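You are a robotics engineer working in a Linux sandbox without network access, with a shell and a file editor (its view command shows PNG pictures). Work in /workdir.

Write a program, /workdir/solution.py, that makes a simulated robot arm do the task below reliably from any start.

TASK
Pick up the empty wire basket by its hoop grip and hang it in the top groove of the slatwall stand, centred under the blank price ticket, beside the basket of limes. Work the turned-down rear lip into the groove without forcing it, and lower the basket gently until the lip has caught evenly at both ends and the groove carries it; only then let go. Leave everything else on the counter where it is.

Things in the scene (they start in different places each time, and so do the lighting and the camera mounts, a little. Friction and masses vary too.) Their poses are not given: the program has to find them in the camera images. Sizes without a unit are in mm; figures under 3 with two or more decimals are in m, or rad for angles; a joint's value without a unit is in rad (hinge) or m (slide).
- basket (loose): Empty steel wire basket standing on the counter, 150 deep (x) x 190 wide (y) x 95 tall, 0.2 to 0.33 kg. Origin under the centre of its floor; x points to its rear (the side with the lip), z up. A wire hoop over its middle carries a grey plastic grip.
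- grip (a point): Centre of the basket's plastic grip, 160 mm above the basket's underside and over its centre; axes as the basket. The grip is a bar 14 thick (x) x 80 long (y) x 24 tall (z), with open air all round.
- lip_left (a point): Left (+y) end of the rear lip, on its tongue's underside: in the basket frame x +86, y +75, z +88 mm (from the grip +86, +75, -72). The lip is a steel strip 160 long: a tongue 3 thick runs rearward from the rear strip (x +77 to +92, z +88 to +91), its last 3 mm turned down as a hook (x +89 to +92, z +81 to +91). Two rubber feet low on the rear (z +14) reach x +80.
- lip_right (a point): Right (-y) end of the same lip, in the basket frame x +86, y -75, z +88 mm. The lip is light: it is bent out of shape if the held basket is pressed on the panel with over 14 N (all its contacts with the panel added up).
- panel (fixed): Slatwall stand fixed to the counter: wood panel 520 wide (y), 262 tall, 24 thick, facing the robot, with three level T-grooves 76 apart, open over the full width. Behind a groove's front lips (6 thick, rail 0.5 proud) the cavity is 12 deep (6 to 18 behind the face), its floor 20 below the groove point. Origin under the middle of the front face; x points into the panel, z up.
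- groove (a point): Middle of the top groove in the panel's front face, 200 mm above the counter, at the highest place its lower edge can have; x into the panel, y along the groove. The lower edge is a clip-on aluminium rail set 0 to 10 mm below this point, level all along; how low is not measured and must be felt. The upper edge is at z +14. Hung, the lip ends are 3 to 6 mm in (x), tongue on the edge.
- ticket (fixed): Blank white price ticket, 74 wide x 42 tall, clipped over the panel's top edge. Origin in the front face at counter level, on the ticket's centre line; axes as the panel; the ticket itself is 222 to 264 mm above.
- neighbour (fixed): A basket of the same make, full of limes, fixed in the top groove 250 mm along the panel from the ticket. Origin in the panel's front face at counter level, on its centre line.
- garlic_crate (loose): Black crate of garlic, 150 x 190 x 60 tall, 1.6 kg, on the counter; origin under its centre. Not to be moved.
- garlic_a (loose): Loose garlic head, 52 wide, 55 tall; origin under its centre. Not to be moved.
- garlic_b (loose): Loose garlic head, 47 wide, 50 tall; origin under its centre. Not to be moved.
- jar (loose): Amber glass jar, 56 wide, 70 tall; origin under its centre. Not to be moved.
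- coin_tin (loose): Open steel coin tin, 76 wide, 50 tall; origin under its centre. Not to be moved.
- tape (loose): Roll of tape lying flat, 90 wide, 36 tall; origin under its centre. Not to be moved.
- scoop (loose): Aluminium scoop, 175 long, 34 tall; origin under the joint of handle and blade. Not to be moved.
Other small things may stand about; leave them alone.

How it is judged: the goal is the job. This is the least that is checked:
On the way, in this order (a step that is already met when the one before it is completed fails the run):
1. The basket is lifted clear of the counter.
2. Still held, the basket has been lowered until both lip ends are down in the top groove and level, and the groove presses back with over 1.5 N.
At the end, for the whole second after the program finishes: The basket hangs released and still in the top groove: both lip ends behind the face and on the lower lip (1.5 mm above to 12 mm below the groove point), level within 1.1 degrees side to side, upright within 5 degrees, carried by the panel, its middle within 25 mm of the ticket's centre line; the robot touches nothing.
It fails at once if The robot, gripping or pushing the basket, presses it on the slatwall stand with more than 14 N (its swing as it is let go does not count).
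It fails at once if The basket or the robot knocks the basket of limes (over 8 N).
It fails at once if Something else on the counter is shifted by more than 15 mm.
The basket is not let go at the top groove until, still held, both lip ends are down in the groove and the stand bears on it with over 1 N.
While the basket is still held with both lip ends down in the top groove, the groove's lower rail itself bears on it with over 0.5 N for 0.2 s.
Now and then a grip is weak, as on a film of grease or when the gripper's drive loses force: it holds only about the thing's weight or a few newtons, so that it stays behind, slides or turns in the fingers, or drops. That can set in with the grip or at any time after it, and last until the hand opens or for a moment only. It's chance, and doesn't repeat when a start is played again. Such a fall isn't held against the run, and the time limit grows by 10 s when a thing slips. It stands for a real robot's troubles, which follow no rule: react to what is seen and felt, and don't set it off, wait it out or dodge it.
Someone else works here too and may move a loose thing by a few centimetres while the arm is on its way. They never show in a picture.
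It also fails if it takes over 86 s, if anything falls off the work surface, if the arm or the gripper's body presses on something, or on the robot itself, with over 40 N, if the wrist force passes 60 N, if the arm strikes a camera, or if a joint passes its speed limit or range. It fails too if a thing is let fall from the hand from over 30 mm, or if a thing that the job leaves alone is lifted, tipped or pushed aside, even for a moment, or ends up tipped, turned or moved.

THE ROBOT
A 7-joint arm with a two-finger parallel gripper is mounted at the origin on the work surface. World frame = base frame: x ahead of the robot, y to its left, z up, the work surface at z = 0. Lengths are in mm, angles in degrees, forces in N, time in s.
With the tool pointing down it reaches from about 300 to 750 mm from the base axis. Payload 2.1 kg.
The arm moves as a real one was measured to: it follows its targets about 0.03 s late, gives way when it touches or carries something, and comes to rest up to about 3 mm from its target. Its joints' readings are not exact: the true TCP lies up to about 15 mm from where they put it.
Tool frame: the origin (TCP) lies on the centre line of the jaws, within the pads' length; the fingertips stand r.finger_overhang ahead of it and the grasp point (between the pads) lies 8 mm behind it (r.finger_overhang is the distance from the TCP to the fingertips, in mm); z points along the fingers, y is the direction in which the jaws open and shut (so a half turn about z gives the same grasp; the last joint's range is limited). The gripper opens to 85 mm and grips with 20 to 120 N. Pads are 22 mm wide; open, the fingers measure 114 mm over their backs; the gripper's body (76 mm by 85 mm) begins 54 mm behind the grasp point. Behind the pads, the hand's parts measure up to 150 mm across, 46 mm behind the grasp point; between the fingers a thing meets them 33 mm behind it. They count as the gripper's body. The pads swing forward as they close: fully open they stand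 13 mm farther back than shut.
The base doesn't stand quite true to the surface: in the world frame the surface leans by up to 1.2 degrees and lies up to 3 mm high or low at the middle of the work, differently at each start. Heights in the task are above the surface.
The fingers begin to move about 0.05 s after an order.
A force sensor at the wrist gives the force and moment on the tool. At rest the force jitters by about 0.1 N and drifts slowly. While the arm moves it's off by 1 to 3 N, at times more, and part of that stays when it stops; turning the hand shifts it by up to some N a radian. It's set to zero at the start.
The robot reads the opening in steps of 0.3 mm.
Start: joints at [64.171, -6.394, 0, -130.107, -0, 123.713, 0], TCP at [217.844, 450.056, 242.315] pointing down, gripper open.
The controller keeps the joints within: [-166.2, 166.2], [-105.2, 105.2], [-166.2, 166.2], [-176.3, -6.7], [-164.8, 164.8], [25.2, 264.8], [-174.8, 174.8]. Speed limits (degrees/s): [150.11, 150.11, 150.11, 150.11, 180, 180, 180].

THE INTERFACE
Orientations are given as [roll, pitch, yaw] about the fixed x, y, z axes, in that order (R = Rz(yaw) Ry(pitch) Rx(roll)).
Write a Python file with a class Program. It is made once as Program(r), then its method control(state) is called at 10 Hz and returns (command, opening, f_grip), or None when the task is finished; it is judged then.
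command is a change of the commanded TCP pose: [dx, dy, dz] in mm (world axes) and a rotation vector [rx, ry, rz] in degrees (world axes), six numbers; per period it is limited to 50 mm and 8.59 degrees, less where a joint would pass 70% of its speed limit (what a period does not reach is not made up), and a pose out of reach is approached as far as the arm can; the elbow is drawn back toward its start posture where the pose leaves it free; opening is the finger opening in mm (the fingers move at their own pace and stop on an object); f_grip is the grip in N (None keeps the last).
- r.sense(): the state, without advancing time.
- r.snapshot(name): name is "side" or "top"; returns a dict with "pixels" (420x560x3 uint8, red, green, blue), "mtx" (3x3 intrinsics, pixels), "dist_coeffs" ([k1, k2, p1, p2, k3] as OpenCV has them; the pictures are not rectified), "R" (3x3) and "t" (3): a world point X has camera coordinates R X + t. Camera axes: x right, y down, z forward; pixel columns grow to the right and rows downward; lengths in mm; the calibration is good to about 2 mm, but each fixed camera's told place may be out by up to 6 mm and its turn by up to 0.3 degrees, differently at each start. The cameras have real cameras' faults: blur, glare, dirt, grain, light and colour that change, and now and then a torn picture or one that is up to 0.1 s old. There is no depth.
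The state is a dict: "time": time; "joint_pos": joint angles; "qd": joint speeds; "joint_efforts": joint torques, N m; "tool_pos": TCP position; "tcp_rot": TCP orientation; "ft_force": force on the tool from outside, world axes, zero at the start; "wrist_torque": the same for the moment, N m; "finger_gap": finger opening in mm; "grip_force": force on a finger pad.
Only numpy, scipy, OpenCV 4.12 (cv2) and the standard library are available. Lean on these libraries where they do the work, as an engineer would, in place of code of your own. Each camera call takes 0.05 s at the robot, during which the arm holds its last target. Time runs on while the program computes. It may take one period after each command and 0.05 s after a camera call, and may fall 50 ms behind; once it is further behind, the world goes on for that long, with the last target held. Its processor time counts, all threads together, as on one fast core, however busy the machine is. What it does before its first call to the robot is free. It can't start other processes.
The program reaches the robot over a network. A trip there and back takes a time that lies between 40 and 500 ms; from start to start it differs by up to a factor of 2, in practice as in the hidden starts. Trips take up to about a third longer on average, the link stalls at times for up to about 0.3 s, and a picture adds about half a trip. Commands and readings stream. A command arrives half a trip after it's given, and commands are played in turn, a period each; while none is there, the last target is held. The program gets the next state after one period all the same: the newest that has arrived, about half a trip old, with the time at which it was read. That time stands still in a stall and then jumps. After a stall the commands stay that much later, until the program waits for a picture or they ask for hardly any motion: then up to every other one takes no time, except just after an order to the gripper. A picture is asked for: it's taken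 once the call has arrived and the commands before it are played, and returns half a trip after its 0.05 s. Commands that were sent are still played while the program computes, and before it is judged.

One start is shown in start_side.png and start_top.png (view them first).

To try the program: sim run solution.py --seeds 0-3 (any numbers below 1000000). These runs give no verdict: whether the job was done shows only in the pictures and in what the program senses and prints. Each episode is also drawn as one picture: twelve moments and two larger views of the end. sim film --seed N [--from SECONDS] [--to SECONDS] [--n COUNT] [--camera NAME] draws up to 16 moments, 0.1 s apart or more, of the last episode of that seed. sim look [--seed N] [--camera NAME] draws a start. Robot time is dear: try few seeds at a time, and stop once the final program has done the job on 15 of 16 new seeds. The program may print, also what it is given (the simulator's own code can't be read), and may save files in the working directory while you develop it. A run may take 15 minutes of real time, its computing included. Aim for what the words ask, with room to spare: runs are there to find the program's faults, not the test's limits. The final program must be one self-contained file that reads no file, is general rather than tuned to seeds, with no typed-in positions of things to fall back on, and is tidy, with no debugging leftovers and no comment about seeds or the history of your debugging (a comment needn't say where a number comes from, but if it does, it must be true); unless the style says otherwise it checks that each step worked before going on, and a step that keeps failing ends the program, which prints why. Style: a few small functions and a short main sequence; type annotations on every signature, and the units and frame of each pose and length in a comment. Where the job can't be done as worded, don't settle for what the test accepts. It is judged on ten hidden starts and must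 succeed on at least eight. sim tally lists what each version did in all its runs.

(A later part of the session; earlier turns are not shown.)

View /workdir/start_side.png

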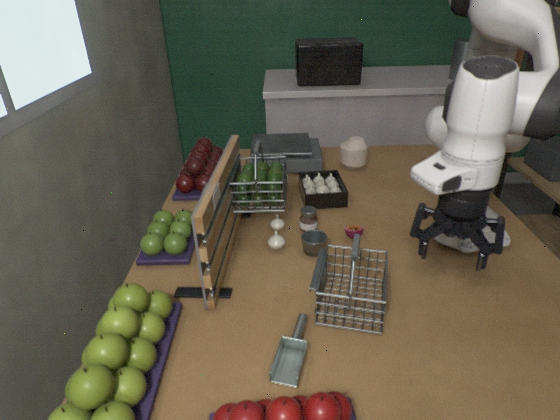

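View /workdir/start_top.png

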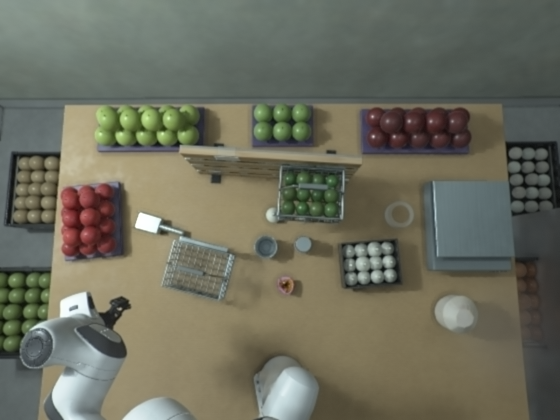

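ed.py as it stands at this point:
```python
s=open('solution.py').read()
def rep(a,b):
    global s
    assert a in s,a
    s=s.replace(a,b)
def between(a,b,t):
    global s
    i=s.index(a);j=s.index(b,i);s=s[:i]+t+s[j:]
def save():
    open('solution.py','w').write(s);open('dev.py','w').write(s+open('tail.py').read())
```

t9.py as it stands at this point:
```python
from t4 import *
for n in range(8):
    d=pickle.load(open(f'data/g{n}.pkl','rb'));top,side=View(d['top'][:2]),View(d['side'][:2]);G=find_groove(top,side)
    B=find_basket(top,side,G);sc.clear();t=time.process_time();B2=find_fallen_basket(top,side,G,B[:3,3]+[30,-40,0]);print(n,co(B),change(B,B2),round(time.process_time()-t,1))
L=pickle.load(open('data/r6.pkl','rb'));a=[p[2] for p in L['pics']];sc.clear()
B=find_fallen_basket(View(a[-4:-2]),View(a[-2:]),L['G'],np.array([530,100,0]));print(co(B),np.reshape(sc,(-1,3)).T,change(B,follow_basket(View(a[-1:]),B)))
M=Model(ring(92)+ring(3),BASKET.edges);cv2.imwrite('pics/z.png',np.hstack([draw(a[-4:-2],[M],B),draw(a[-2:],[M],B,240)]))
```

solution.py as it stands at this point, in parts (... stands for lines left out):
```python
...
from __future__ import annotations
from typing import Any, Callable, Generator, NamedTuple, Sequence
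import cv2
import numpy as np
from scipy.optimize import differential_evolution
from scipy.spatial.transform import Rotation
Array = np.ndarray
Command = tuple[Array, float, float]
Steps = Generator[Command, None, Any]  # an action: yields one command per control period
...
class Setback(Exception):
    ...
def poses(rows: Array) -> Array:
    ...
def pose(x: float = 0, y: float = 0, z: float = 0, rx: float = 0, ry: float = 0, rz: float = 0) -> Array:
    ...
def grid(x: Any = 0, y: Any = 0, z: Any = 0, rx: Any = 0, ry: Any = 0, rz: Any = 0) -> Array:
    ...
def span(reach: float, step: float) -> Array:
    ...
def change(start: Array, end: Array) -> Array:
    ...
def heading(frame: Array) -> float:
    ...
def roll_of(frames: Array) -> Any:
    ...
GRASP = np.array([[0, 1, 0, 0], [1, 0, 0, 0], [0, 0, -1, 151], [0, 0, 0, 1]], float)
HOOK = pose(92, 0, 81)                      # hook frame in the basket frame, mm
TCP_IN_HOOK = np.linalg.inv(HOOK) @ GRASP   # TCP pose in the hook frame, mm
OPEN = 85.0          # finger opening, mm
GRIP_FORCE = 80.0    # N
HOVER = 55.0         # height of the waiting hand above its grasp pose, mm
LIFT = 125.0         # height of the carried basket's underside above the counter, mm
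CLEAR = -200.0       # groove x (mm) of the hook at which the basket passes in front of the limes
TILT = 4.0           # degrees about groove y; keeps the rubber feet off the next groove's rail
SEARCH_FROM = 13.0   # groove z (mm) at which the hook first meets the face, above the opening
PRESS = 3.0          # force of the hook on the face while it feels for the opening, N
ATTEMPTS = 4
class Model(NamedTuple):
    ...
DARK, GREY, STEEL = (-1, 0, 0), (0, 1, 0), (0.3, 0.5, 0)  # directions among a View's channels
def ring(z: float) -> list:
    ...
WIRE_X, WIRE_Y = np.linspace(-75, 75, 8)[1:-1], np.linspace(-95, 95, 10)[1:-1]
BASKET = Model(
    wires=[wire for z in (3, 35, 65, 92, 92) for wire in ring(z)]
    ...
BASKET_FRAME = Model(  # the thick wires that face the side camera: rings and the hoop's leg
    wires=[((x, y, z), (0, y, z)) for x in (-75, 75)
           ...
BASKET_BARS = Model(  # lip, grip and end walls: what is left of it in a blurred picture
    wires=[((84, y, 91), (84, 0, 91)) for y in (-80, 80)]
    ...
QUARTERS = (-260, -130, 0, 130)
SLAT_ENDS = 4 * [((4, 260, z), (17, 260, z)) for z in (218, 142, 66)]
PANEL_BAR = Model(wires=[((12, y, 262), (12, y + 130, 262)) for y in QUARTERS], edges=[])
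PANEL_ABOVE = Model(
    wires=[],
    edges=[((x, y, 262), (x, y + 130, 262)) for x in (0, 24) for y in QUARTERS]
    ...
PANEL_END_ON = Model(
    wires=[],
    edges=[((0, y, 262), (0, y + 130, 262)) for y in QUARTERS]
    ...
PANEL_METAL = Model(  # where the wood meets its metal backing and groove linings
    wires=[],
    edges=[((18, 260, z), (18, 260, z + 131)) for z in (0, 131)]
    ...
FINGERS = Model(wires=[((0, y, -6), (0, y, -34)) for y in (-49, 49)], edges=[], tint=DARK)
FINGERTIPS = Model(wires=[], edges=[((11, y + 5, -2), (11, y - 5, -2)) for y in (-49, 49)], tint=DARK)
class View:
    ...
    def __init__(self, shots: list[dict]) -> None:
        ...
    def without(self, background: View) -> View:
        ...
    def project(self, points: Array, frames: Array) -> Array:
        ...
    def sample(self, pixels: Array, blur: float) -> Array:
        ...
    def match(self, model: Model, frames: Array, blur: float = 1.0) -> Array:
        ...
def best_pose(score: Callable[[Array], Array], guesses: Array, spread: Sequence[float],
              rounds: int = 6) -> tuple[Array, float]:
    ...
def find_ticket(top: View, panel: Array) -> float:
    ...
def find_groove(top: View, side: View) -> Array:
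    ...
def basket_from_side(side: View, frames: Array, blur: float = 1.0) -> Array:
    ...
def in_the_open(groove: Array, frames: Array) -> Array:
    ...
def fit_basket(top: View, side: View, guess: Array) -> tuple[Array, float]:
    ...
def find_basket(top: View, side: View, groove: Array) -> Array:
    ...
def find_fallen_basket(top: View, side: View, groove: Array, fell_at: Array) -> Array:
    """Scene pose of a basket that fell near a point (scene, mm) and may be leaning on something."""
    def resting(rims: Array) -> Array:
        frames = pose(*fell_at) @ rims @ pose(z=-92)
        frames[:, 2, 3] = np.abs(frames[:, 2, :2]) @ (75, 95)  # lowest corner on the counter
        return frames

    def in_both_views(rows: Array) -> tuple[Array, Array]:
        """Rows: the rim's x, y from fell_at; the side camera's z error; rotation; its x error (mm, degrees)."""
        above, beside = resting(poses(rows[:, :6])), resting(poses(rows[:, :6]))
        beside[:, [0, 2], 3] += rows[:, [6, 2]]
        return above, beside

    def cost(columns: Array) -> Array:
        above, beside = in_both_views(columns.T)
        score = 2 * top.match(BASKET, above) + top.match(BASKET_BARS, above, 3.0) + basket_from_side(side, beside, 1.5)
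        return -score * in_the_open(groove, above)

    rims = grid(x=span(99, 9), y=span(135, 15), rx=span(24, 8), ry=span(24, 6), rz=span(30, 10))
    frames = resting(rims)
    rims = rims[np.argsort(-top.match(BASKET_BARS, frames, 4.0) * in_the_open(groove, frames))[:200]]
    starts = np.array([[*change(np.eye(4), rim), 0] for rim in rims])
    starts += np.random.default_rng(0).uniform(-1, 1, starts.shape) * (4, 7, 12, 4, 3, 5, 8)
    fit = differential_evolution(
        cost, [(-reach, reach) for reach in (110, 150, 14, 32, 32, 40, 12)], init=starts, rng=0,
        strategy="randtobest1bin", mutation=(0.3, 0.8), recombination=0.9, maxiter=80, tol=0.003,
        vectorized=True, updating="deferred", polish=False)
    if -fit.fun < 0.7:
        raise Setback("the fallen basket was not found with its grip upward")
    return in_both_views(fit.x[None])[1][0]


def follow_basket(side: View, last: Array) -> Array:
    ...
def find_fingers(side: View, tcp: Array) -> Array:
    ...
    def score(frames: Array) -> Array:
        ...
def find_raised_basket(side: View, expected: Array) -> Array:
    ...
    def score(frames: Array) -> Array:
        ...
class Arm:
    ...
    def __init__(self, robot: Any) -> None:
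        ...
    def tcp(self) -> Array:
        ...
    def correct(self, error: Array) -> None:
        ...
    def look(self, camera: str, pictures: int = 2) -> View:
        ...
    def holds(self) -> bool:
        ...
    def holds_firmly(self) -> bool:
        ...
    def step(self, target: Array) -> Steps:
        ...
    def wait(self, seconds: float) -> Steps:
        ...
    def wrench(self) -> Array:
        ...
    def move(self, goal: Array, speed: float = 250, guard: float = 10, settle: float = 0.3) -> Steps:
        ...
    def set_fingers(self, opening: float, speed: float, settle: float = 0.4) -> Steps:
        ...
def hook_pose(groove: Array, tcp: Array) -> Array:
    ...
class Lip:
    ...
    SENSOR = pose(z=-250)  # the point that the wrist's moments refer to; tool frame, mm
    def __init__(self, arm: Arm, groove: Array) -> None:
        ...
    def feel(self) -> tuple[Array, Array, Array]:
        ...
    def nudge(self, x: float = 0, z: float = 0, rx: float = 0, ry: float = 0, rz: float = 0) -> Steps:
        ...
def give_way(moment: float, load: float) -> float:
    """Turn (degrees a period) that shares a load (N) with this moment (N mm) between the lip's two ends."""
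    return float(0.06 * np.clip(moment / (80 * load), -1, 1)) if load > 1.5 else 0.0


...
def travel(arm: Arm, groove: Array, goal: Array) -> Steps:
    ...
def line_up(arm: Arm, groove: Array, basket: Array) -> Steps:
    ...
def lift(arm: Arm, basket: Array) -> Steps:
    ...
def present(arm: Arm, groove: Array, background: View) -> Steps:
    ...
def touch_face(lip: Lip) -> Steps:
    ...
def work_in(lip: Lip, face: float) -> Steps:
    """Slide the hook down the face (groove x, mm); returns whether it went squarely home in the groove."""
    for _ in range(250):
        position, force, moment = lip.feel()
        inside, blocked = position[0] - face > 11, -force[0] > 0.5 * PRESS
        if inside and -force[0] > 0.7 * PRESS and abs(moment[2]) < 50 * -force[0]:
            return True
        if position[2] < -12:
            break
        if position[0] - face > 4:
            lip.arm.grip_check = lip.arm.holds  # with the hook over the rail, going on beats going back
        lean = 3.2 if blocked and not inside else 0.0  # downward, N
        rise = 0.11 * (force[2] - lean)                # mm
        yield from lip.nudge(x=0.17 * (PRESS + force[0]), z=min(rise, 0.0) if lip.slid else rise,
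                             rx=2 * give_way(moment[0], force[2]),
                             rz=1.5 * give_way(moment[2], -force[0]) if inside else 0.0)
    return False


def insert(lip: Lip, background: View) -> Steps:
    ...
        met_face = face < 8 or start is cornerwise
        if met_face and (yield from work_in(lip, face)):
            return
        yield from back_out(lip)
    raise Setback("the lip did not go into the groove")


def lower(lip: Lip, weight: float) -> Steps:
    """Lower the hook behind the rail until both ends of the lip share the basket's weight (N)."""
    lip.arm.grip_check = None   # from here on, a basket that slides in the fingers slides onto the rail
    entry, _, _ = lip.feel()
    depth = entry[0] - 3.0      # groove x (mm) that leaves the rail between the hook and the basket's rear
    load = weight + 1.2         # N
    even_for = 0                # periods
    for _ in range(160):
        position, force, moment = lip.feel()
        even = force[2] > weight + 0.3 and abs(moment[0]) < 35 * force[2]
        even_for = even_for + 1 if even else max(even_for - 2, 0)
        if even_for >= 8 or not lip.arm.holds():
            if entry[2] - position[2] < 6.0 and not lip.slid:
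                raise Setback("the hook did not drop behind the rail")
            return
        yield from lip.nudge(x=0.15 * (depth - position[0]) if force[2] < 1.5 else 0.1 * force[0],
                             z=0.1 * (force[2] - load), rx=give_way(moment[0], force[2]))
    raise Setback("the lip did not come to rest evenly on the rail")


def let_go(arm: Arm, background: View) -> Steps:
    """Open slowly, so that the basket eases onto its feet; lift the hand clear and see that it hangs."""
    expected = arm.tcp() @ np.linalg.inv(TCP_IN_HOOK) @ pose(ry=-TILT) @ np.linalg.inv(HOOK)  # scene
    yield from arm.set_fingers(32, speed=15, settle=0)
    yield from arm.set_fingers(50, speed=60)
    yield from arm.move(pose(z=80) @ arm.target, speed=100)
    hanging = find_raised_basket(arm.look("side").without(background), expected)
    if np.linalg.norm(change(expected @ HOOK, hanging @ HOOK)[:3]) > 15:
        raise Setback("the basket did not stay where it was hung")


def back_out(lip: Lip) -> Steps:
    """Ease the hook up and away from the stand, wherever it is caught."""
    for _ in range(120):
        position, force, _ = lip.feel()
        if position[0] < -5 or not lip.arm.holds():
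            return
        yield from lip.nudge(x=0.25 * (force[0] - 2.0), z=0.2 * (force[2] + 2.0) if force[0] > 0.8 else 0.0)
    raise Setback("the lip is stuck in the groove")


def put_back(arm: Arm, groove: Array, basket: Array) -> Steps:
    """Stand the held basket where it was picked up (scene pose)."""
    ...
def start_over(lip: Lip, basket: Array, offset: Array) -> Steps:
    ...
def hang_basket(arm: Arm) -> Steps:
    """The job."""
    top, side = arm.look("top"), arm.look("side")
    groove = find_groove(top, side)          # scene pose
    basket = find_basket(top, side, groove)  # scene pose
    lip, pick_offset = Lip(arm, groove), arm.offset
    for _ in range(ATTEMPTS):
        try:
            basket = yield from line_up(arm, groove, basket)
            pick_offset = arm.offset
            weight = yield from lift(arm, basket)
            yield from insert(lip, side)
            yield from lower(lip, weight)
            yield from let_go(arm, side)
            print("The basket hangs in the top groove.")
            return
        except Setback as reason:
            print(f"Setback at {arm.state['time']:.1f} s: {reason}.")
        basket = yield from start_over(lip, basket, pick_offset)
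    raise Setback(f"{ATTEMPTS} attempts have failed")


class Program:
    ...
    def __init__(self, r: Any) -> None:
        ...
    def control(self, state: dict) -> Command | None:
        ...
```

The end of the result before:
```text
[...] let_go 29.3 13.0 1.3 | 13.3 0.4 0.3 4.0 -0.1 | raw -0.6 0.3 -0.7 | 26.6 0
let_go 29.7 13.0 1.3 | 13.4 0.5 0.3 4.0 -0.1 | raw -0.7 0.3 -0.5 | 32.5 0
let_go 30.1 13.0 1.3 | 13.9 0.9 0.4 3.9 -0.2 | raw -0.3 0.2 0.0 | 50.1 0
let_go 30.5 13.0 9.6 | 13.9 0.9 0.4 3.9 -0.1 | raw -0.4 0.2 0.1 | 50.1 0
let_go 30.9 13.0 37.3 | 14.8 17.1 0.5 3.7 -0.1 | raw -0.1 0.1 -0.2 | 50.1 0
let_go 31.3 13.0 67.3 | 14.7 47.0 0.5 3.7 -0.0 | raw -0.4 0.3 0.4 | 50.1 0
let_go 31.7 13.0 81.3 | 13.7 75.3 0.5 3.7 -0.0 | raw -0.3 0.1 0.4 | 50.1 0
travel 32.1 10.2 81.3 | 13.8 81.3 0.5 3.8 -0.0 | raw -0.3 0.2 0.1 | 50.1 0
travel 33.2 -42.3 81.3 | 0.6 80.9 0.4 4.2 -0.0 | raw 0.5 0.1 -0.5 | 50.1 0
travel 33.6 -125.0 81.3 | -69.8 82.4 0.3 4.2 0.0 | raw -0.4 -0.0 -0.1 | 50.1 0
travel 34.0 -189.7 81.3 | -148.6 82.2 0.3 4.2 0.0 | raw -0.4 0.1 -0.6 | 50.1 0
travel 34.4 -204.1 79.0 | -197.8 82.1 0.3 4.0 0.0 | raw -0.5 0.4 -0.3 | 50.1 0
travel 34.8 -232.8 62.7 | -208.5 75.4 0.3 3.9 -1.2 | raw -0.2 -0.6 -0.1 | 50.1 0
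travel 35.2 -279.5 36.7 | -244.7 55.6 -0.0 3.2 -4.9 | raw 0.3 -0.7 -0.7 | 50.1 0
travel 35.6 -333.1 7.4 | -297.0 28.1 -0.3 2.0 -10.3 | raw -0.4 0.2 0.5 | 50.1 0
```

```bash
cd /workdir; python3 - <<'E'
from ed import *
rep("moment / (80 * load)","moment / (60 * load)")
rep("-fit.fun < 0.7","-fit.fun < 0.8")
rep("position[0] - face > 4:","position[0] - face > 5:")
between("def lower(","def back_out",'''def lower(lip: Lip, weight: float) -> Steps:
    """Lower the hook behind the rail until both ends of the lip share the basket's weight (N)."""
    lip.arm.grip_check = None  # from here on, a basket that slides in the fingers slides onto the rail
    entry, _, _ = lip.feel()
    depth = entry[0] - 3.0     # groove x (mm) that leaves the rail between the hook and the basket's rear
    recent = np.zeros((8, 2))  # upward force (N) and moment about groove x (N mm) of the last periods
    for _ in range(180):
        position, force, moment = lip.feel()
        recent = np.vstack([recent[1:], (force[2], moment[0])])
        load, imbalance = recent.mean(axis=0)
        if recent[:, 0].min() > weight + 0.2 and abs(imbalance) < 15 * load:
            drop = entry[2] - position[2]  # mm
            if drop < 6.0 and not lip.slid:
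                raise Setback("the hook did not drop behind the rail")
            print(f"Lowered {drop:.0f} mm; the rail carries {load:.1f} N, evenly.")
            return
        if not lip.arm.holds():
            print("The basket slid out of the fingers with its hook over the rail.")
            return
        yield from lip.nudge(x=0.15 * (depth - position[0]) if force[2] < 1.5 else 0.1 * force[0],
                             z=0.1 * (force[2] - weight - 1.3), rx=give_way(moment[0], force[2]))
    raise Setback("the lip did not come to rest evenly on the rail")


def let_go(arm: Arm, groove: Array, background: View) -> Steps:
    """Open slowly, so that the basket eases onto its feet; withdraw and see it in the groove (scene pose)."""
    expected = groove @ pose(*hook_pose(groove, arm.tcp())[:3, 3]) @ np.linalg.inv(HOOK)  # basket, scene
    yield from arm.set_fingers(32, speed=15, settle=0)
    yield from arm.set_fingers(50, speed=60)
    yield from arm.move(pose(z=80) @ arm.target, speed=100)
    seen = find_raised_basket(arm.look("side").without(background), expected)
    x, _, z, roll, pitch, _ = change(np.eye(4), np.linalg.inv(groove) @ seen @ HOOK)  # groove frame; mm, degrees
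    if not (x > 2 and -28 < z < 2):
        raise Setback("the basket did not stay in the groove")
    print(f"The basket hangs: hook seen {x:.0f} mm in and {-z:.0f} mm down, roll {roll:.1f}, pitch {pitch:.1f} degrees.")


''')
rep('''let_go(arm, side)
            print("The basket hangs in the top groove.")''',"let_go(arm, groove, side)")
save()
E
sed -n '/- the arm/,$p' solution.py; sim run solution.py --seeds 100-103
```

```text
# ---------------------------------------------------------------- the arm

class Arm:
    """The robot, with its poses in the scene frame."""

    def __init__(self, robot: Any) -> None:
        self.robot = robot
        self.state = robot.sense()
        self.offset = np.zeros(3)  # scene minus world position of the hand or what it holds, mm
        self.target = self.tcp()   # commanded TCP pose, scene
        self.home = self.target    # TCP pose (scene) that leaves both cameras a free view
        self.opening = OPEN        # commanded finger opening, mm
        self.grip_check: Callable[[], bool] | None = None  # has to stay true, or a Setback is raised

    def tcp(self) -> Array:
        """Measured TCP pose in the scene."""
        frame = pose(*(self.state["tool_pos"] + self.offset))
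        frame[:3, :3] = Rotation.from_euler("xyz", self.state["tcp_rot"], degrees=True).as_matrix()
        return frame

    def correct(self, error: Array) -> None:
        """Take it that the hand is `error` (scene axes, mm) from where it was thought to be."""
        self.offset = self.offset + error
        self.target = pose(*error) @ self.target

    def look(self, camera: str, pictures: int = 2) -> View:
        """The mean of a few pictures."""
        shots = [self.robot.snapshot(camera) for _ in range(pictures)]
        self.state = self.robot.sense()
        return View(shots)

    def holds(self) -> bool:
        """Whether the fingers are shut on something as thick as the grip."""
        return self.opening == 0 and 9 < self.state["finger_gap"] < 18

    def holds_firmly(self) -> bool:
        """Whether the pads also press about as hard as they were told to."""
        return self.holds() and self.state["grip_force"] > 0.7 * GRIP_FORCE

    def step(self, target: Array) -> Steps:
        """Command a TCP pose (scene) for one period."""
        command, self.target = change(self.target, target), target
        yield command, self.opening, GRIP_FORCE
        if self.grip_check and not self.grip_check():
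            raise Setback("the grip has gone weak" if self.holds() else "the basket slipped out")

    def wait(self, seconds: float) -> Steps:
        """Hold still; returns the mean wrist force (N) and moment (N mm) meanwhile, world axes."""
        until, readings = self.state["time"] + seconds, []
        while self.state["time"] < until or len(readings) < 10 * seconds:
            yield from self.step(self.target)
            readings.append(self.wrench())
        return np.mean(readings, axis=0)

    def wrench(self) -> Array:
        """Wrist force (N) and moment about the sensor (N mm), world axes."""
        return np.r_[self.state["ft_force"], 1000 * np.asarray(self.state["wrist_torque"])]

    def move(self, goal: Array, speed: float = 250, guard: float = 10, settle: float = 0.3) -> Steps:
        """Go straight to a TCP pose (scene) at up to `speed` mm/s; a bump of `guard` N stops it."""
        start, way, force = self.target, change(self.target, goal), self.wrench()[:3]
        periods = 3 + int(15 * max(np.linalg.norm(way[:3]) / speed, np.linalg.norm(way[3:]) / 45))
        for u in np.arange(1, periods + 1) / periods:
            part = way * u * u * (3 - 2 * u)
            yield from self.step(pose(*(start[:3, 3] + part[:3]), *part[3:]) @ pose(*-start[:3, 3]) @ start)
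            if np.linalg.norm(self.wrench()[:3] - force) > guard:
                raise Setback("the hand bumped into something")
        if settle:
            yield from self.wait(settle)

    def set_fingers(self, opening: float, speed: float, settle: float = 0.4) -> Steps:
        """Bring the finger opening to `opening` mm at `speed` mm/s."""
        gap = self.state["finger_gap"]
        for width in np.linspace(gap, opening, 2 + int(10 * abs(opening - gap) / speed))[1:]:
            self.opening = float(width)
            yield from self.step(self.target)
        if settle:
            yield from self.wait(settle)


def hook_pose(groove: Array, tcp: Array) -> Array:
    """The held basket's hook in the groove frame, from the scene poses of the groove and the TCP."""
    return np.linalg.inv(groove) @ tcp @ np.linalg.inv(TCP_IN_HOOK)


class Lip:
    """The held basket's lip at the stand: where it is, what it feels, and small moves. Groove frame."""

    SENSOR = pose(z=-250)  # the point that the wrist's moments refer to; tool frame, mm

    def __init__(self, arm: Arm, groove: Array) -> None:
        self.arm = arm
        self.groove = groove      # scene pose
        self.tare = arm.wrench()  # wrist reading with the basket hanging free
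        self.slid = False         # whether the grip has slackened since the basket was last sighted

    def feel(self) -> tuple[Array, Array, Array]:
        """The hook's position (mm), the stand's force on the basket (N) and its moment about the hook (N mm)."""
        tcp = self.arm.tcp()
        position = hook_pose(self.groove, tcp)[:3, 3]
        lever = position - (np.linalg.inv(self.groove) @ tcp @ self.SENSOR)[:3, 3]
        force, moment = (self.arm.wrench() - self.tare).reshape(2, 3) @ self.groove[:3, :3]
        return position, force, moment - np.cross(lever, force)

    def nudge(self, x: float = 0, z: float = 0, rx: float = 0, ry: float = 0, rz: float = 0) -> Steps:
        """Shift the hook (mm), turn the basket about it (degrees), and wait for a fresh reading."""
        pivot = self.groove @ pose(*hook_pose(self.groove, self.arm.target)[:3, 3])
        motion = pose(np.clip(x, -0.7, 0.7), 0, np.clip(z, -0.6, 0.6), rx, ry, rz)
        read_at = self.arm.state["time"]
        yield from self.arm.step(pivot @ motion @ np.linalg.inv(pivot) @ self.arm.target)
        while self.arm.state["time"] == read_at:
            yield from self.arm.step(self.arm.target)
        self.slid = self.slid or not self.arm.holds_firmly()


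def give_way(moment: float, load: float) -> float:
    """Turn (degrees a period) that shares a load (N) with this moment (N mm) between the lip's two ends."""
    return float(0.06 * np.clip(moment / (60 * load), -1, 1)) if load > 1.5 else 0.0


# ---------------------------------------------------------------- the steps of the job

def travel(arm: Arm, groove: Array, goal: Array) -> Steps:
    """Go to a TCP pose, making any long sideways move in front of the limes. Scene poses."""
    ends = [(tcp, hook_pose(groove, tcp)[:3, 3]) for tcp in (arm.target, goal)]
    sideways = abs(ends[0][1][1] - ends[1][1][1])  # mm
    for tcp, hook in ends:
        if sideways > 60 and hook[0] > CLEAR:
            yield from arm.move(pose(*(CLEAR - hook[0]) * groove[:3, 0]) @ tcp, settle=0)
    yield from arm.move(goal)


def line_up(arm: Arm, groove: Array, basket: Array) -> Steps:
    """Put the open fingers astride the grip; returns the basket's scene pose, as it may have been moved."""
    for _ in range(4):
        hand_corner = np.linalg.inv(groove) @ basket @ (75, 0, 260, 1)  # groove frame, mm
        if hand_corner[0] > 0:
            raise Setback("the basket leans too near the stand for the hand")
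        yield from travel(arm, groove, basket @ pose(z=HOVER) @ GRASP)
        side = arm.look("side")
        arm.correct(change(arm.tcp(), find_fingers(side, arm.tcp()))[:3])
        aimed_at, basket = basket, follow_basket(side, basket)
        if np.linalg.norm(change(aimed_at, basket)[:3]) > 7:
            continue
        yield from arm.move(basket @ GRASP, speed=70)
        aimed_at, basket = basket, follow_basket(arm.look("side"), basket)
        if np.linalg.norm(change(aimed_at, basket)[:3]) < 7:
            return basket
        yield from arm.move(aimed_at @ pose(z=HOVER) @ GRASP, speed=100)
    raise Setback("the hand could not be lined up with the grip")


def lift(arm: Arm, basket: Array) -> Steps:
    """Grip the basket at its scene pose and lift it; returns its weight (N)."""
    empty = yield from arm.wait(0.3)
    arm.correct(np.array([0, change(arm.tcp(), basket @ GRASP)[1], 0]))
    yield from arm.set_fingers(30, speed=80, settle=0)
    yield from arm.set_fingers(0, speed=30)
    arm.grip_check = arm.holds_firmly
    yield from arm.move(pose(z=LIFT) @ arm.target, speed=110, guard=12)
    weight = (empty - (yield from arm.wait(0.4)))[2]
    if not 1.0 < weight < 5.5:
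        raise Setback(f"the load in the hand weighs {weight:.1f} N, which is not the basket")
    return float(np.clip(weight, 2.0, 3.3))


def present(arm: Arm, groove: Array, background: View) -> Steps:
    """Bring the basket in front of the groove (scene pose) and sight it; returns its roll in the hand (degrees)."""
    yield from travel(arm, groove, groove @ pose(-35, 0, SEARCH_FROM, ry=TILT) @ TCP_IN_HOOK)
    side = arm.look("side").without(background)
    expected = arm.tcp() @ np.linalg.inv(GRASP)  # basket, scene
    error = change(expected @ HOOK, find_raised_basket(side, expected) @ HOOK)
    if abs(error[3]) > 5.5:
        raise Setback("the basket has turned in the fingers")
    arm.correct(error[:3] * (1, 0, 1))
    return error[3]


def touch_face(lip: Lip) -> Steps:
    """Advance until the hook touches; returns its groove x there (mm)."""
    for _ in range(90):
        position, force, _ = lip.feel()
        if -force[0] > 0.6 * PRESS:
            return position[0]
        yield from lip.nudge(x=0.17 * (PRESS + force[0]))
    raise Setback("the hook did not meet the stand")


def work_in(lip: Lip, face: float) -> Steps:
    """Slide the hook down the face (groove x, mm); returns whether it went squarely home in the groove."""
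    for _ in range(250):
        position, force, moment = lip.feel()
        inside, blocked = position[0] - face > 11, -force[0] > 0.5 * PRESS
        if inside and -force[0] > 0.7 * PRESS and abs(moment[2]) < 50 * -force[0]:
            return True
        if position[2] < -12:
            break
        if position[0] - face > 5:
            lip.arm.grip_check = lip.arm.holds  # with the hook over the rail, going on beats going back
        lean = 3.2 if blocked and not inside else 0.0  # downward, N
        rise = 0.11 * (force[2] - lean)                # mm
        yield from lip.nudge(x=0.17 * (PRESS + force[0]), z=min(rise, 0.0) if lip.slid else rise,
                             rx=2 * give_way(moment[0], force[2]),
                             rz=1.5 * give_way(moment[2], -force[0]) if inside else 0.0)
    return False


def insert(lip: Lip, background: View) -> Steps:
    """Carry the basket to the stand and feel for the groove from above.

    If the level lip misses it, try again from higher up with one corner low and leading.
    """
    level, cornerwise = pose(-7, 0, SEARCH_FROM), pose(-10, 0, SEARCH_FROM + 12, rx=2.5, rz=2)  # hook, groove frame
    for start in (level, cornerwise):
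        lip.arm.grip_check, lip.slid = lip.arm.holds_firmly, False
        roll = yield from present(lip.arm, lip.groove, background)
        goal = lip.groove @ start @ pose(rx=-roll, ry=TILT) @ TCP_IN_HOOK
        yield from lip.arm.move(goal, speed=40, guard=5)
        lip.tare = yield from lip.arm.wait(0.5)
        face = yield from touch_face(lip)
        met_face = face < 8 or start is cornerwise
        if met_face and (yield from work_in(lip, face)):
            return
        yield from back_out(lip)
    raise Setback("the lip did not go into the groove")


def lower(lip: Lip, weight: float) -> Steps:
    """Lower the hook behind the rail until both ends of the lip share the basket's weight (N)."""
    lip.arm.grip_check = None  # from here on, a basket that slides in the fingers slides onto the rail
    entry, _, _ = lip.feel()
    depth = entry[0] - 3.0     # groove x (mm) that leaves the rail between the hook and the basket's rear
    recent = np.zeros((8, 2))  # upward force (N) and moment about groove x (N mm) of the last periods
    for _ in range(180):
        position, force, moment = lip.feel()
        recent = np.vstack([recent[1:], (force[2], moment[0])])
        load, imbalance = recent.mean(axis=0)
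        if recent[:, 0].min() > weight + 0.2 and abs(imbalance) < 15 * load:
            drop = entry[2] - position[2]  # mm
            if drop < 6.0 and not lip.slid:
                raise Setback("the hook did not drop behind the rail")
            print(f"Lowered {drop:.0f} mm; the rail carries {load:.1f} N, evenly.")
            return
        if not lip.arm.holds():
            print("The basket slid out of the fingers with its hook over the rail.")
            return
        yield from lip.nudge(x=0.15 * (depth - position[0]) if force[2] < 1.5 else 0.1 * force[0],
                             z=0.1 * (force[2] - weight - 1.3), rx=give_way(moment[0], force[2]))
    raise Setback("the lip did not come to rest evenly on the rail")


def let_go(arm: Arm, groove: Array, background: View) -> Steps:
    """Open slowly, so that the basket eases onto its feet; withdraw and see it in the groove (scene pose)."""
    expected = groove @ pose(*hook_pose(groove, arm.tcp())[:3, 3]) @ np.linalg.inv(HOOK)  # basket, scene
    yield from arm.set_fingers(32, speed=15, settle=0)
    yield from arm.set_fingers(50, speed=60)
    yield from arm.move(pose(z=80) @ arm.target, speed=100)
    seen = find_raised_basket(arm.look("side").without(background), expected)
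    x, _, z, roll, pitch, _ = change(np.eye(4), np.linalg.inv(groove) @ seen @ HOOK)  # groove frame; mm, degrees
    if not (x > 2 and -28 < z < 2):
        raise Setback("the basket did not stay in the groove")
    print(f"The basket hangs: hook seen {x:.0f} mm in and {-z:.0f} mm down, roll {roll:.1f}, pitch {pitch:.1f} degrees.")


def back_out(lip: Lip) -> Steps:
    """Ease the hook up and away from the stand, wherever it is caught."""
    for _ in range(120):
        position, force, _ = lip.feel()
        if position[0] < -5 or not lip.arm.holds():
            return
        yield from lip.nudge(x=0.25 * (force[0] - 2.0), z=0.2 * (force[2] + 2.0) if force[0] > 0.8 else 0.0)
    raise Setback("the lip is stuck in the groove")


def put_back(arm: Arm, groove: Array, basket: Array) -> Steps:
    """Stand the held basket where it was picked up (scene pose)."""
    grasp = basket @ GRASP                   # TCP, scene
    height = arm.target[2, 3] - grasp[2, 3]  # mm
    if height > 30:
        yield from travel(arm, groove, pose(z=height) @ grasp)
        yield from arm.move(pose(z=30) @ grasp, speed=120)
    hanging = arm.wrench()[2]
    while arm.wrench()[2] - hanging < 3.5 and arm.target[2, 3] > grasp[2, 3]:
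        yield from arm.step(pose(z=-1.5) @ arm.target)
    yield from arm.wait(0.2)


def start_over(lip: Lip, basket: Array, offset: Array) -> Steps:
    """Empty the hand; returns the basket's scene pose, given that and the arm's offset (mm) at the pick."""
    arm, stood_down = lip.arm, False
    arm.grip_check = None
    yield from back_out(lip)
    arm.correct(offset - arm.offset)
    if arm.holds():
        arm.grip_check = arm.holds
        try:
            yield from put_back(arm, lip.groove, basket)
            stood_down = True
        except Setback:
            if arm.holds():
                raise
        arm.grip_check = None
    left_at = arm.tcp()[:3, 3]  # scene, mm
    yield from arm.set_fingers(OPEN, speed=100)
    yield from arm.move(arm.target @ pose(z=-HOVER), speed=100, settle=0)
    if stood_down:
        return basket
    yield from travel(arm, lip.groove, arm.home)
    return find_fallen_basket(arm.look("top"), arm.look("side"), lip.groove, left_at)


def hang_basket(arm: Arm) -> Steps:
    """The job."""
    top, side = arm.look("top"), arm.look("side")
    groove = find_groove(top, side)          # scene pose
    basket = find_basket(top, side, groove)  # scene pose
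    lip, pick_offset = Lip(arm, groove), arm.offset
    for _ in range(ATTEMPTS):
        try:
            basket = yield from line_up(arm, groove, basket)
            pick_offset = arm.offset
            weight = yield from lift(arm, basket)
            yield from insert(lip, side)
            yield from lower(lip, weight)
            yield from let_go(arm, groove, side)
            return
        except Setback as reason:
            print(f"Setback at {arm.state['time']:.1f} s: {reason}.")
        basket = yield from start_over(lip, basket, pick_offset)
    raise Setback(f"{ATTEMPTS} attempts have failed")


class Program:
    """Plays the job, one command per control period."""

    def __init__(self, r: Any) -> None:
        self.arm = Arm(r)
        self.job = hang_basket(self.arm)

    def control(self, state: dict) -> Command | None:
        self.arm.state = state
        try:
            return next(self.job, None)
        except Setback as reason:
            print(f"Giving up: {reason}.")
            return None
seed 100: ran (41.43 s, 1.95 s of it while the program computed)
  peaks (forces smoothed over 0.04 s; joint_speed as a share of its limit): {'wrist_N': 4.05, 'joint_speed': 0.27}
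  printed:
    Lowered 15 mm; the rail carries 3.6 N, evenly.
    The basket hangs: hook seen 10 mm in and 12 mm down, roll 0.1, pitch -0.4 degrees.
seed 101: ran (41.77 s, 2.13 s of it while the program computed)
  peaks (forces smoothed over 0.04 s; joint_speed as a share of its limit): {'wrist_N': 4.25, 'joint_speed': 0.27}
  printed:
    Lowered 20 mm; the rail carries 4.0 N, evenly.
    The basket hangs: hook seen 10 mm in and 21 mm down, roll -0.1, pitch -1.7 degrees.
seed 102: ran (44.3 s, 2.23 s of it while the program computed)
  peaks (forces smoothed over 0.04 s; joint_speed as a share of its limit): {'wrist_N': 3.38, 'joint_speed': 0.26}; upsets: ['basket was moved 26 mm at 5.4 s']
  printed:
    Lowered 12 mm; the rail carries 3.3 N, evenly.
    The basket hangs: hook seen 9 mm in and 4 mm down, roll -0.1, pitch -1.5 degrees.
seed 103: ran (45.01 s, 2.27 s of it while the program computed)
  peaks (forces smoothed over 0.04 s; joint_speed as a share of its limit): {'wrist_N': 4.69, 'joint_speed': 0.26}; upsets: ['basket was moved 18 mm at 5.4 s']
  printed:
    Lowered 17 mm; the rail carries 3.4 N, evenly.
    The basket hangs: hook seen 11 mm in and 15 mm down, roll 0.4, pitch -1.4 degrees.
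seed 100 drawn, picture: /workdir/pics/film_28_100.png
seed 101 drawn, picture: /workdir/pics/film_28_101.png
seed 102 drawn, picture: /workdir/pics/film_28_102.png
seed 103 drawn, picture: /workdir/pics/film_28_103.png
4 run
```

```bash
cd /workdir; python3 - <<'E'
from ed import *
rep("def nudge(self, x: float = 0, z: float = 0, rx: float = 0, ry: float = 0, rz","def nudge(self, x: float = 0, z: float = 0, rx: float = 0, rz")
rep("0.6), rx, ry, rz)","0.6), rx, 0, rz)")
rep("set_fingers(0, speed=30)","set_fingers(0, speed=30, settle=0.5)")
rep("""        if recent[:, 0].min() > weight + 0.2 and abs(imbalance) < 15 * load:""","""        off_centre = 15 if lip.arm.holds_firmly() else 45  # allowed, mm; in a slack grip it levels itself
        if recent[:, 0].min() > weight + 0.2 and abs(imbalance) < off_centre * load:""")
rep("def travel(",'''def survey(arm: Arm) -> tuple[Array, Array, View]:
    """Scene poses of the groove and the basket, and the side view with the stand still free."""
    for _ in range(ATTEMPTS):
        top, side = arm.look("top"), arm.look("side")
        try:
            groove = find_groove(top, side)
            return groove, find_basket(top, side, groove), side
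        except Setback as reason:
            print(f"Looking again: {reason}.")
    raise Setback("the pictures do not show the stand, the ticket and the basket")


def travel(''')
between('''    top, side = arm.look("top"), arm.look("side")
    groove = find''',"    lip, pick_offset","    groove, basket, background = survey(arm)  # scene poses\n")
rep("insert(lip, side)","insert(lip, background)");rep("let_go(arm, groove, side)","let_go(arm, groove, background)")
rep("Lip(arm, groove), arm.offset\n","Lip(arm, groove), arm.offset  # scene minus world, mm\n")
save()
E
awk 'length>120' solution.py; sim run solution.py --seeds 200-203;  sim run solution.py --seeds 204-207
```

```text
    print(f"The basket hangs: hook seen {x:.0f} mm in and {-z:.0f} mm down, roll {roll:.1f}, pitch {pitch:.1f} degrees.")
seed 200: ran (39.16 s, 1.68 s of it while the program computed)
  peaks (forces smoothed over 0.04 s; joint_speed as a share of its limit): {'wrist_N': 4.31, 'joint_speed': 0.26}
  printed:
    Lowered 14 mm; the rail carries 3.9 N, evenly.
    The basket hangs: hook seen 10 mm in and 13 mm down, roll 0.0, pitch -1.6 degrees.
seed 201: ran (39.37 s, 1.82 s of it while the program computed)
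  peaks (forces smoothed over 0.04 s; joint_speed as a share of its limit): {'wrist_N': 3.82, 'joint_speed': 0.28}
  printed:
    Lowered 12 mm; the rail carries 3.5 N, evenly.
    The basket hangs: hook seen 8 mm in and 7 mm down, roll 0.3, pitch -1.8 degrees.
seed 202: ran (42.35 s, 1.74 s of it while the program computed)
  peaks (forces smoothed over 0.04 s; joint_speed as a share of its limit): {'wrist_N': 3.66, 'joint_speed': 0.26}
  printed:
    Lowered 16 mm; the rail carries 3.5 N, evenly.
    The basket hangs: hook seen 8 mm in and 13 mm down, roll 0.4, pitch -1.3 degrees.
seed 203: ran (46.96 s, 2.24 s of it while the program computed)
  peaks (forces smoothed over 0.04 s; joint_speed as a share of its limit): {'wrist_N': 4.57, 'joint_speed': 0.28}; upsets: ['basket was moved 23 mm at 7.9 s']
  printed:
    Lowered 18 mm; the rail carries 2.9 N, evenly.
    The basket hangs: hook seen 11 mm in and 15 mm down, roll -0.3, pitch -1.7 degrees.
seed 200 drawn, picture: /workdir/pics/film_32_200.png
seed 201 drawn, picture: /workdir/pics/film_32_201.png
seed 202 drawn, picture: /workdir/pics/film_32_202.png
seed 203 drawn, picture: /workdir/pics/film_32_203.png
4 run
seed 204: ran (38.49 s, 1.7 s of it while the program computed)
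  peaks (forces smoothed over 0.04 s; joint_speed as a share of its limit): {'wrist_N': 3.95, 'joint_speed': 0.26}
  printed:
    Lowered 16 mm; the rail carries 4.0 N, evenly.
    The basket hangs: hook seen 9 mm in and 11 mm down, roll 0.2, pitch -1.3 degrees.
seed 205: ran (44.7 s, 1.89 s of it while the program computed)
  peaks (forces smoothed over 0.04 s; joint_speed as a share of its limit): {'wrist_N': 3.66, 'joint_speed': 0.27}; upsets: ['basket was moved 21 mm at 5.7 s']
  printed:
    Lowered 16 mm; the rail carries 2.9 N, evenly.
    The basket hangs: hook seen 9 mm in and 13 mm down, roll 0.3, pitch -1.6 degrees.
seed 206: ran (49.98 s, 2.17 s of it while the program computed)
  peaks (forces smoothed over 0.04 s; joint_speed as a share of its limit): {'wrist_N': 4.45, 'joint_speed': 0.31}; upsets: ['basket was moved 22 mm at 8.3 s']
  printed:
    Lowered 16 mm; the rail carries 4.3 N, evenly.
    The basket hangs: hook seen 7 mm in and 13 mm down, roll 1.1, pitch -1.1 degrees.
seed 207: ran (41.45 s, 2.02 s of it while the program computed)
  peaks (forces smoothed over 0.04 s; joint_speed as a share of its limit): {'wrist_N': 4.03, 'joint_speed': 0.26}; upsets: ['basket was moved 16 mm at 2.4 s']
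  printed:
    Lowered 14 mm; the rail carries 3.6 N, evenly.
    The basket hangs: hook seen 10 mm in and 11 mm down, roll 1.0, pitch -1.3 degrees.
seed 204 drawn, picture: /workdir/pics/film_36_204.png
seed 205 drawn, picture: /workdir/pics/film_36_205.png
seed 206 drawn, picture: /workdir/pics/film_36_206.png
seed 207 drawn, picture: /workdir/pics/film_36_207.png
4 run
```

```bash
cd /workdir; sim run solution.py --seeds 208-211;  sim run solution.py --seeds 212-215; python3 - <<'E'
import cv2,glob,numpy as np
t=[]
for s in range(200,216):
    im=cv2.imread(glob.glob(f'pics/film_*_{s}.png')[0])
    a=np.hstack([im[790:970,170:420],im[810:990,760:950]]);a=cv2.resize(a,None,fx=1.5,fy=1.5,interpolation=cv2.INTER_CUBIC);cv2.putText(a,str(s),(4,18),0,.6,(0,255,255),2);t.append(a)
t+=[t[0]*0]*2
cv2.imwrite('pics/z.png',np.vstack([np.hstack(t[i:i+3]) for i in range(0,18,3)]))
E
```

View /workdir/pics/z.png

```text
seed 208: ran (42.52 s, 1.82 s of it while the program computed)
  peaks (forces smoothed over 0.04 s; joint_speed as a share of its limit): {'wrist_N': 2.93, 'joint_speed': 0.28}
  printed:
    Lowered 16 mm; the rail carries 2.9 N, evenly.
    The basket hangs: hook seen 8 mm in and 10 mm down, roll 0.6, pitch -0.9 degrees.
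seed 209: ran (39.04 s, 1.74 s of it while the program computed)
  peaks (forces smoothed over 0.04 s; joint_speed as a share of its limit): {'wrist_N': 4.41, 'joint_speed': 0.3}
  printed:
    Lowered 15 mm; the rail carries 4.3 N, evenly.
    The basket hangs: hook seen 10 mm in and 13 mm down, roll 0.2, pitch -0.4 degrees.
seed 210: ran (44.55 s, 1.93 s of it while the program computed)
  peaks (forces smoothed over 0.04 s; joint_speed as a share of its limit): {'wrist_N': 3.5, 'joint_speed': 0.27}; upsets: ['basket was moved 23 mm at 5.6 s']
  printed:
    Lowered 17 mm; the rail carries 3.3 N, evenly.
    The basket hangs: hook seen 9 mm in and 12 mm down, roll 0.3, pitch -1.6 degrees.
seed 211: ran (41.64 s, 2.0 s of it while the program computed)
  peaks (forces smoothed over 0.04 s; joint_speed as a share of its limit): {'wrist_N': 4.41, 'joint_speed': 0.37}; upsets: ['basket was moved 22 mm at 2.7 s']
  printed:
    Lowered 17 mm; the rail carries 4.0 N, evenly.
    The basket hangs: hook seen 10 mm in and 16 mm down, roll 0.2, pitch -1.3 degrees.
seed 208 drawn, picture: /workdir/pics/film_40_208.png
seed 209 drawn, picture: /workdir/pics/film_40_209.png
seed 210 drawn, picture: /workdir/pics/film_40_210.png
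seed 211 drawn, picture: /workdir/pics/film_40_211.png
4 run
seed 212: ran (50.65 s, 2.09 s of it while the program computed)
  peaks (forces smoothed over 0.04 s; joint_speed as a share of its limit): {'wrist_N': 3.62, 'joint_speed': 0.26}
  printed:
    Setback at 13.1 s: the grip has gone weak.
    Lowered 10 mm; the rail carries 2.9 N, evenly.
    The basket hangs: hook seen 9 mm in and 8 mm down, roll 0.9, pitch -1.4 degrees.
seed 213: ran (42.02 s, 1.82 s of it while the program computed)
  peaks (forces smoothed over 0.04 s; joint_speed as a share of its limit): {'wrist_N': 4.48, 'joint_speed': 0.27}
  printed:
    Lowered 17 mm; the rail carries 4.2 N, evenly.
    The basket hangs: hook seen 11 mm in and 15 mm down, roll 0.0, pitch -1.8 degrees.
seed 214: ran (38.29 s, 1.97 s of it while the program computed)
  peaks (forces smoothed over 0.04 s; joint_speed as a share of its limit): {'wrist_N': 4.66, 'joint_speed': 0.25}; upsets: ['basket was moved 24 mm at 2.2 s']
  printed:
    Lowered 12 mm; the rail carries 4.1 N, evenly.
    The basket hangs: hook seen 7 mm in and 12 mm down, roll 0.1, pitch -1.4 degrees.
seed 215: ran (52.8 s, 2.62 s of it while the program computed)
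  peaks (forces smoothed over 0.04 s; joint_speed as a share of its limit): {'wrist_N': 4.26, 'joint_speed': 0.32}; upsets: ['basket was moved 25 mm at 2.6 s']
  printed:
    Setback at 11.8 s: the grip has gone weak.
    Lowered 13 mm; the rail carries 3.5 N, evenly.
    The basket hangs: hook seen 11 mm in and 11 mm down, roll -0.1, pitch -0.9 degrees.
seed 212 drawn, picture: /workdir/pics/film_44_212.png
seed 213 drawn, picture: /workdir/pics/film_44_213.png
seed 214 drawn, picture: /workdir/pics/film_44_214.png
seed 215 drawn, picture: /workdir/pics/film_44_215.png
4 run
```

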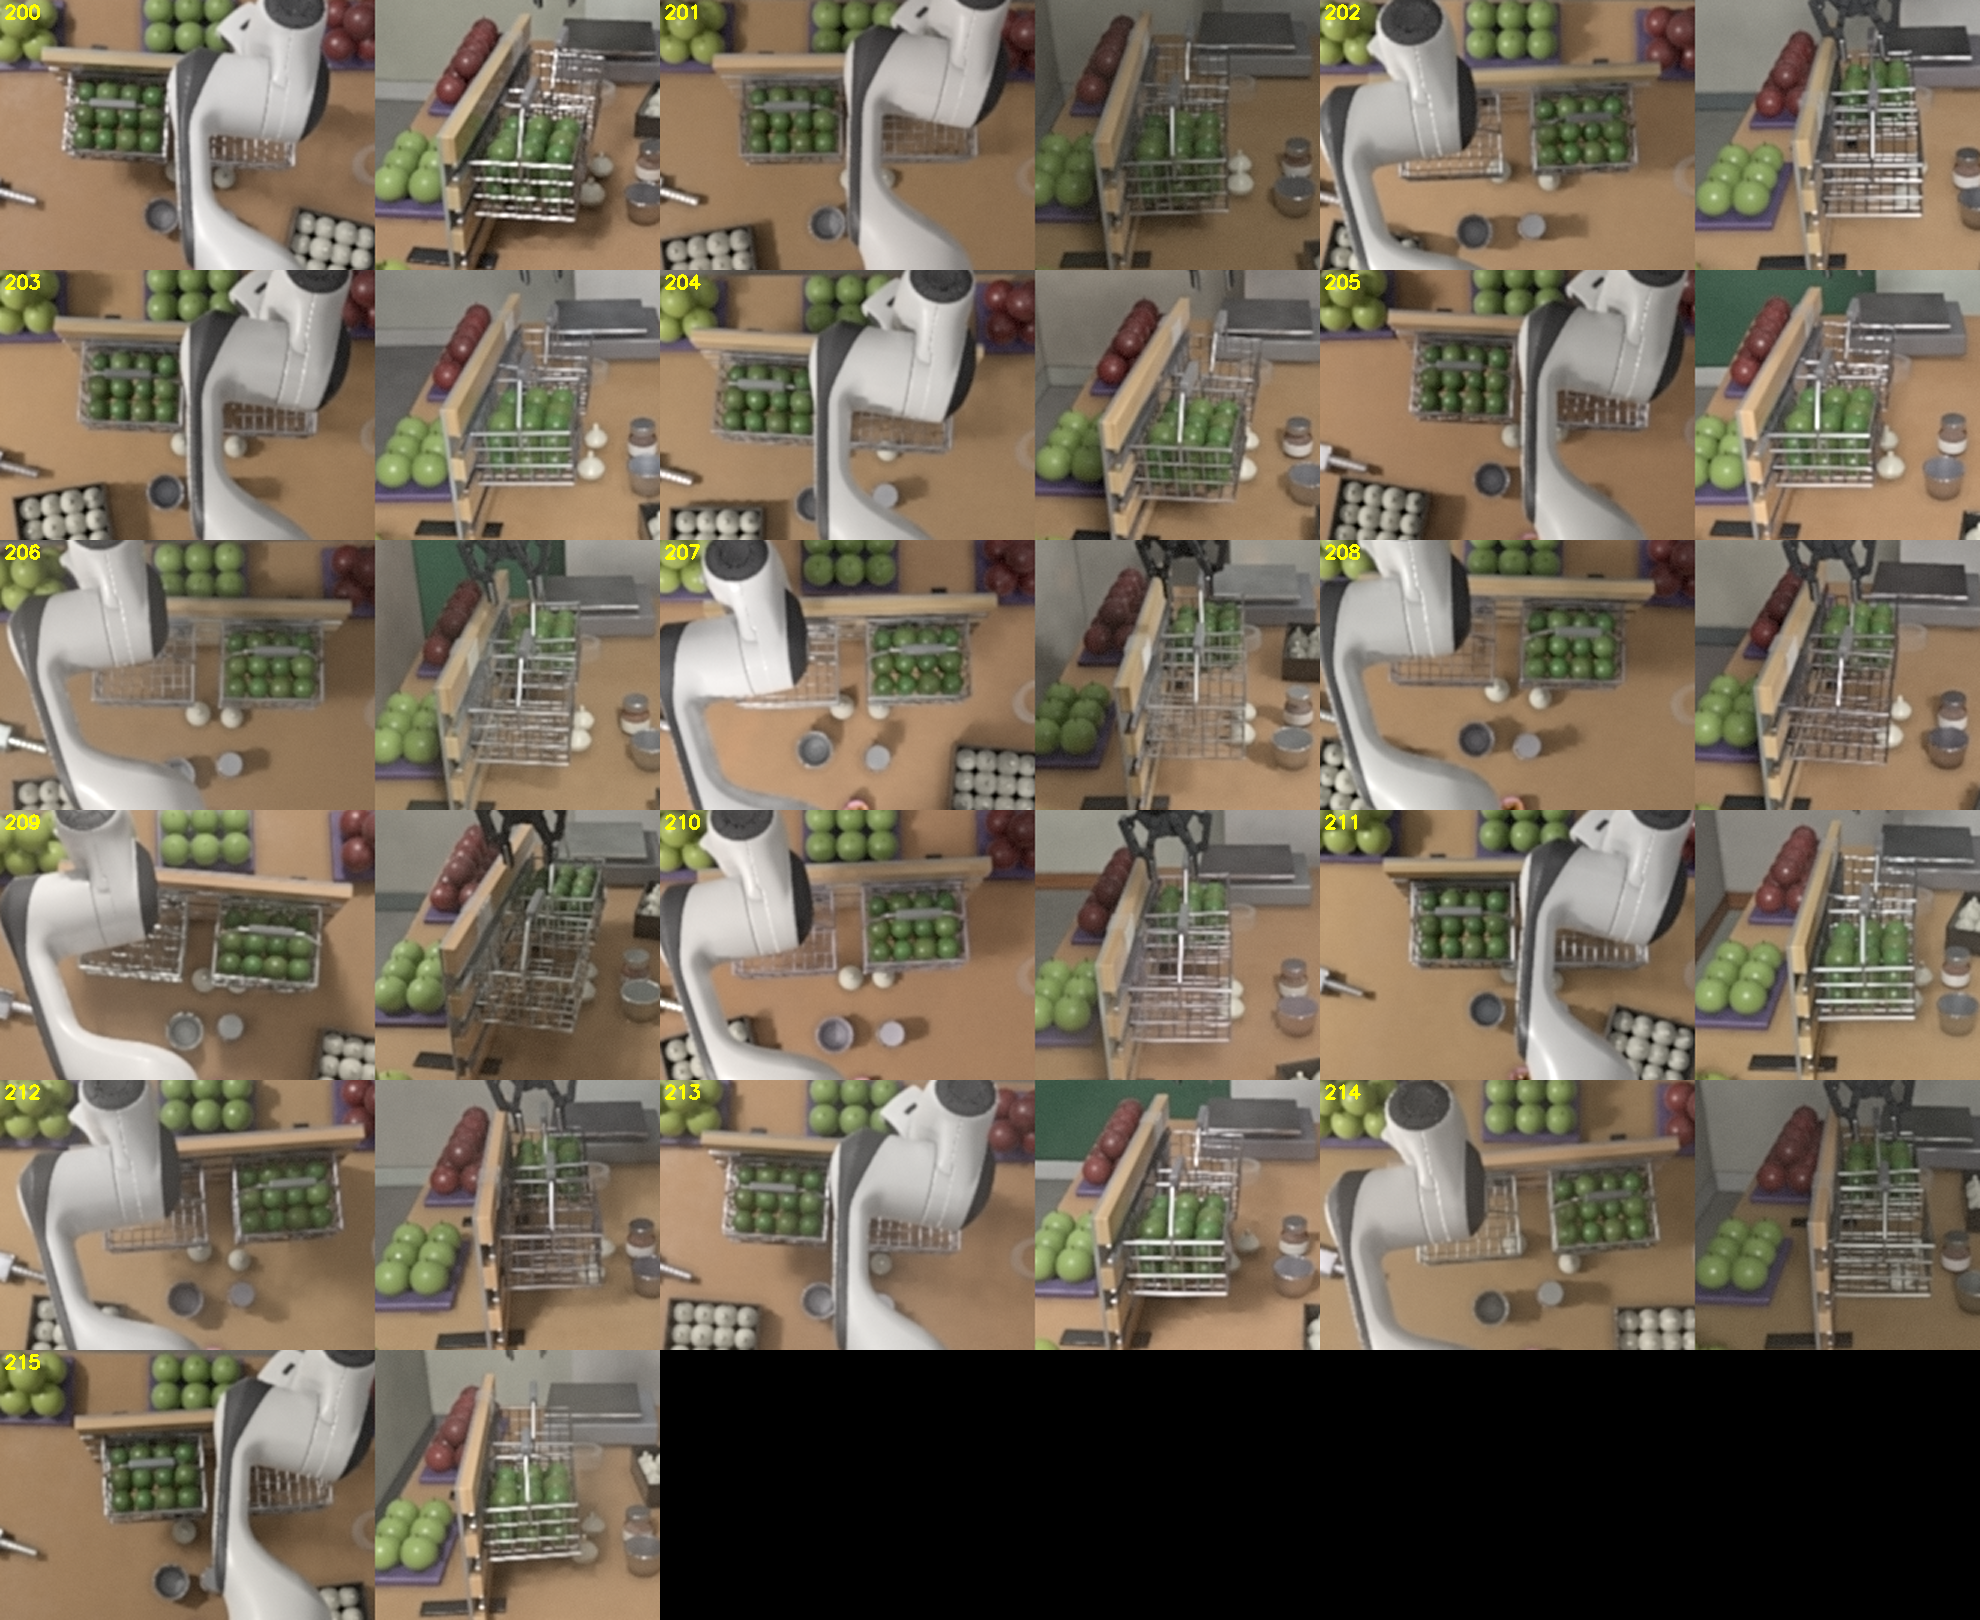

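```bash
cd /workdir; sim tally; grep -n -i -E "seed|pickle|open\(|debug" solution.py; wc -l solution.py; mkdir -p dev && mv d1.py d2.py d3.py dev.py ed.py exp*.py f_*.py grab.py mos.py pv.py show.py t[0-9]*.py tail.py tri.py u.py vis.py data dev/; ls
```

```text
versions 1-2: 9 runs
version 3, exp.py: 2 runs, on seeds 0,5; peak wrist force 4 N, highest fall 0 mm, largest shift of a thing to be left alone 0 mm
version 4, dev.py: 2 runs, on seeds 0-1; peak wrist force 19 N, highest fall 0 mm, largest shift of a thing to be left alone 0 mm
version 5, dev.py: 4 runs, on seeds 1-2,5-6; peak wrist force 4 N, highest fall 0 mm, largest shift of a thing to be left alone 0 mm
version 6, d1.py: 1 runs, on seeds 3; peak wrist force 54 N, highest fall 49 mm, largest shift of a thing to be left alone 4 mm
version 7, d2.py: 1 runs, on seeds 4; peak wrist force 5 N, highest fall 47 mm, largest shift of a thing to be left alone 4 mm
version 8, d3.py: 1 runs, on seeds 6; peak wrist force 6 N, highest fall 0 mm, largest shift of a thing to be left alone 0 mm
version 9, d1.py: 1 runs, on seeds 3; peak wrist force 5 N, highest fall 48 mm, largest shift of a thing to be left alone 3 mm
version 10, d2.py: 1 runs, on seeds 4; peak wrist force 6 N, highest fall 55 mm, largest shift of a thing to be left alone 5 mm
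version 11, d3.py: 1 runs, on seeds 6; peak wrist force 5 N, highest fall 0 mm, largest shift of a thing to be left alone 0 mm
version 12, d1.py: 1 runs, on seeds 7; peak wrist force 4 N, highest fall 0 mm, largest shift of a thing to be left alone 0 mm
version 13, solution.py: 4 runs, on seeds 100-103; peak wrist force 5 N, highest fall 0 mm, largest shift of a thing to be left alone 0 mm
version 14, solution.py as it stands: 16 runs, on seeds 200-215; peak wrist force 5 N, highest fall 0 mm, largest shift of a thing to be left alone 0 mm
261:def in_the_open(groove: Array, frames: Array) -> Array:
280:    guesses = guesses[in_the_open(groove, guesses)]
309:        return -score * in_the_open(groove, above)
313:    rims = rims[np.argsort(-top.match(BASKET_BARS, frames, 4.0) * in_the_open(groove, frames))[:200]]
718 solution.py
dev
pics
solution.py
start_side.png
start_top.png
```

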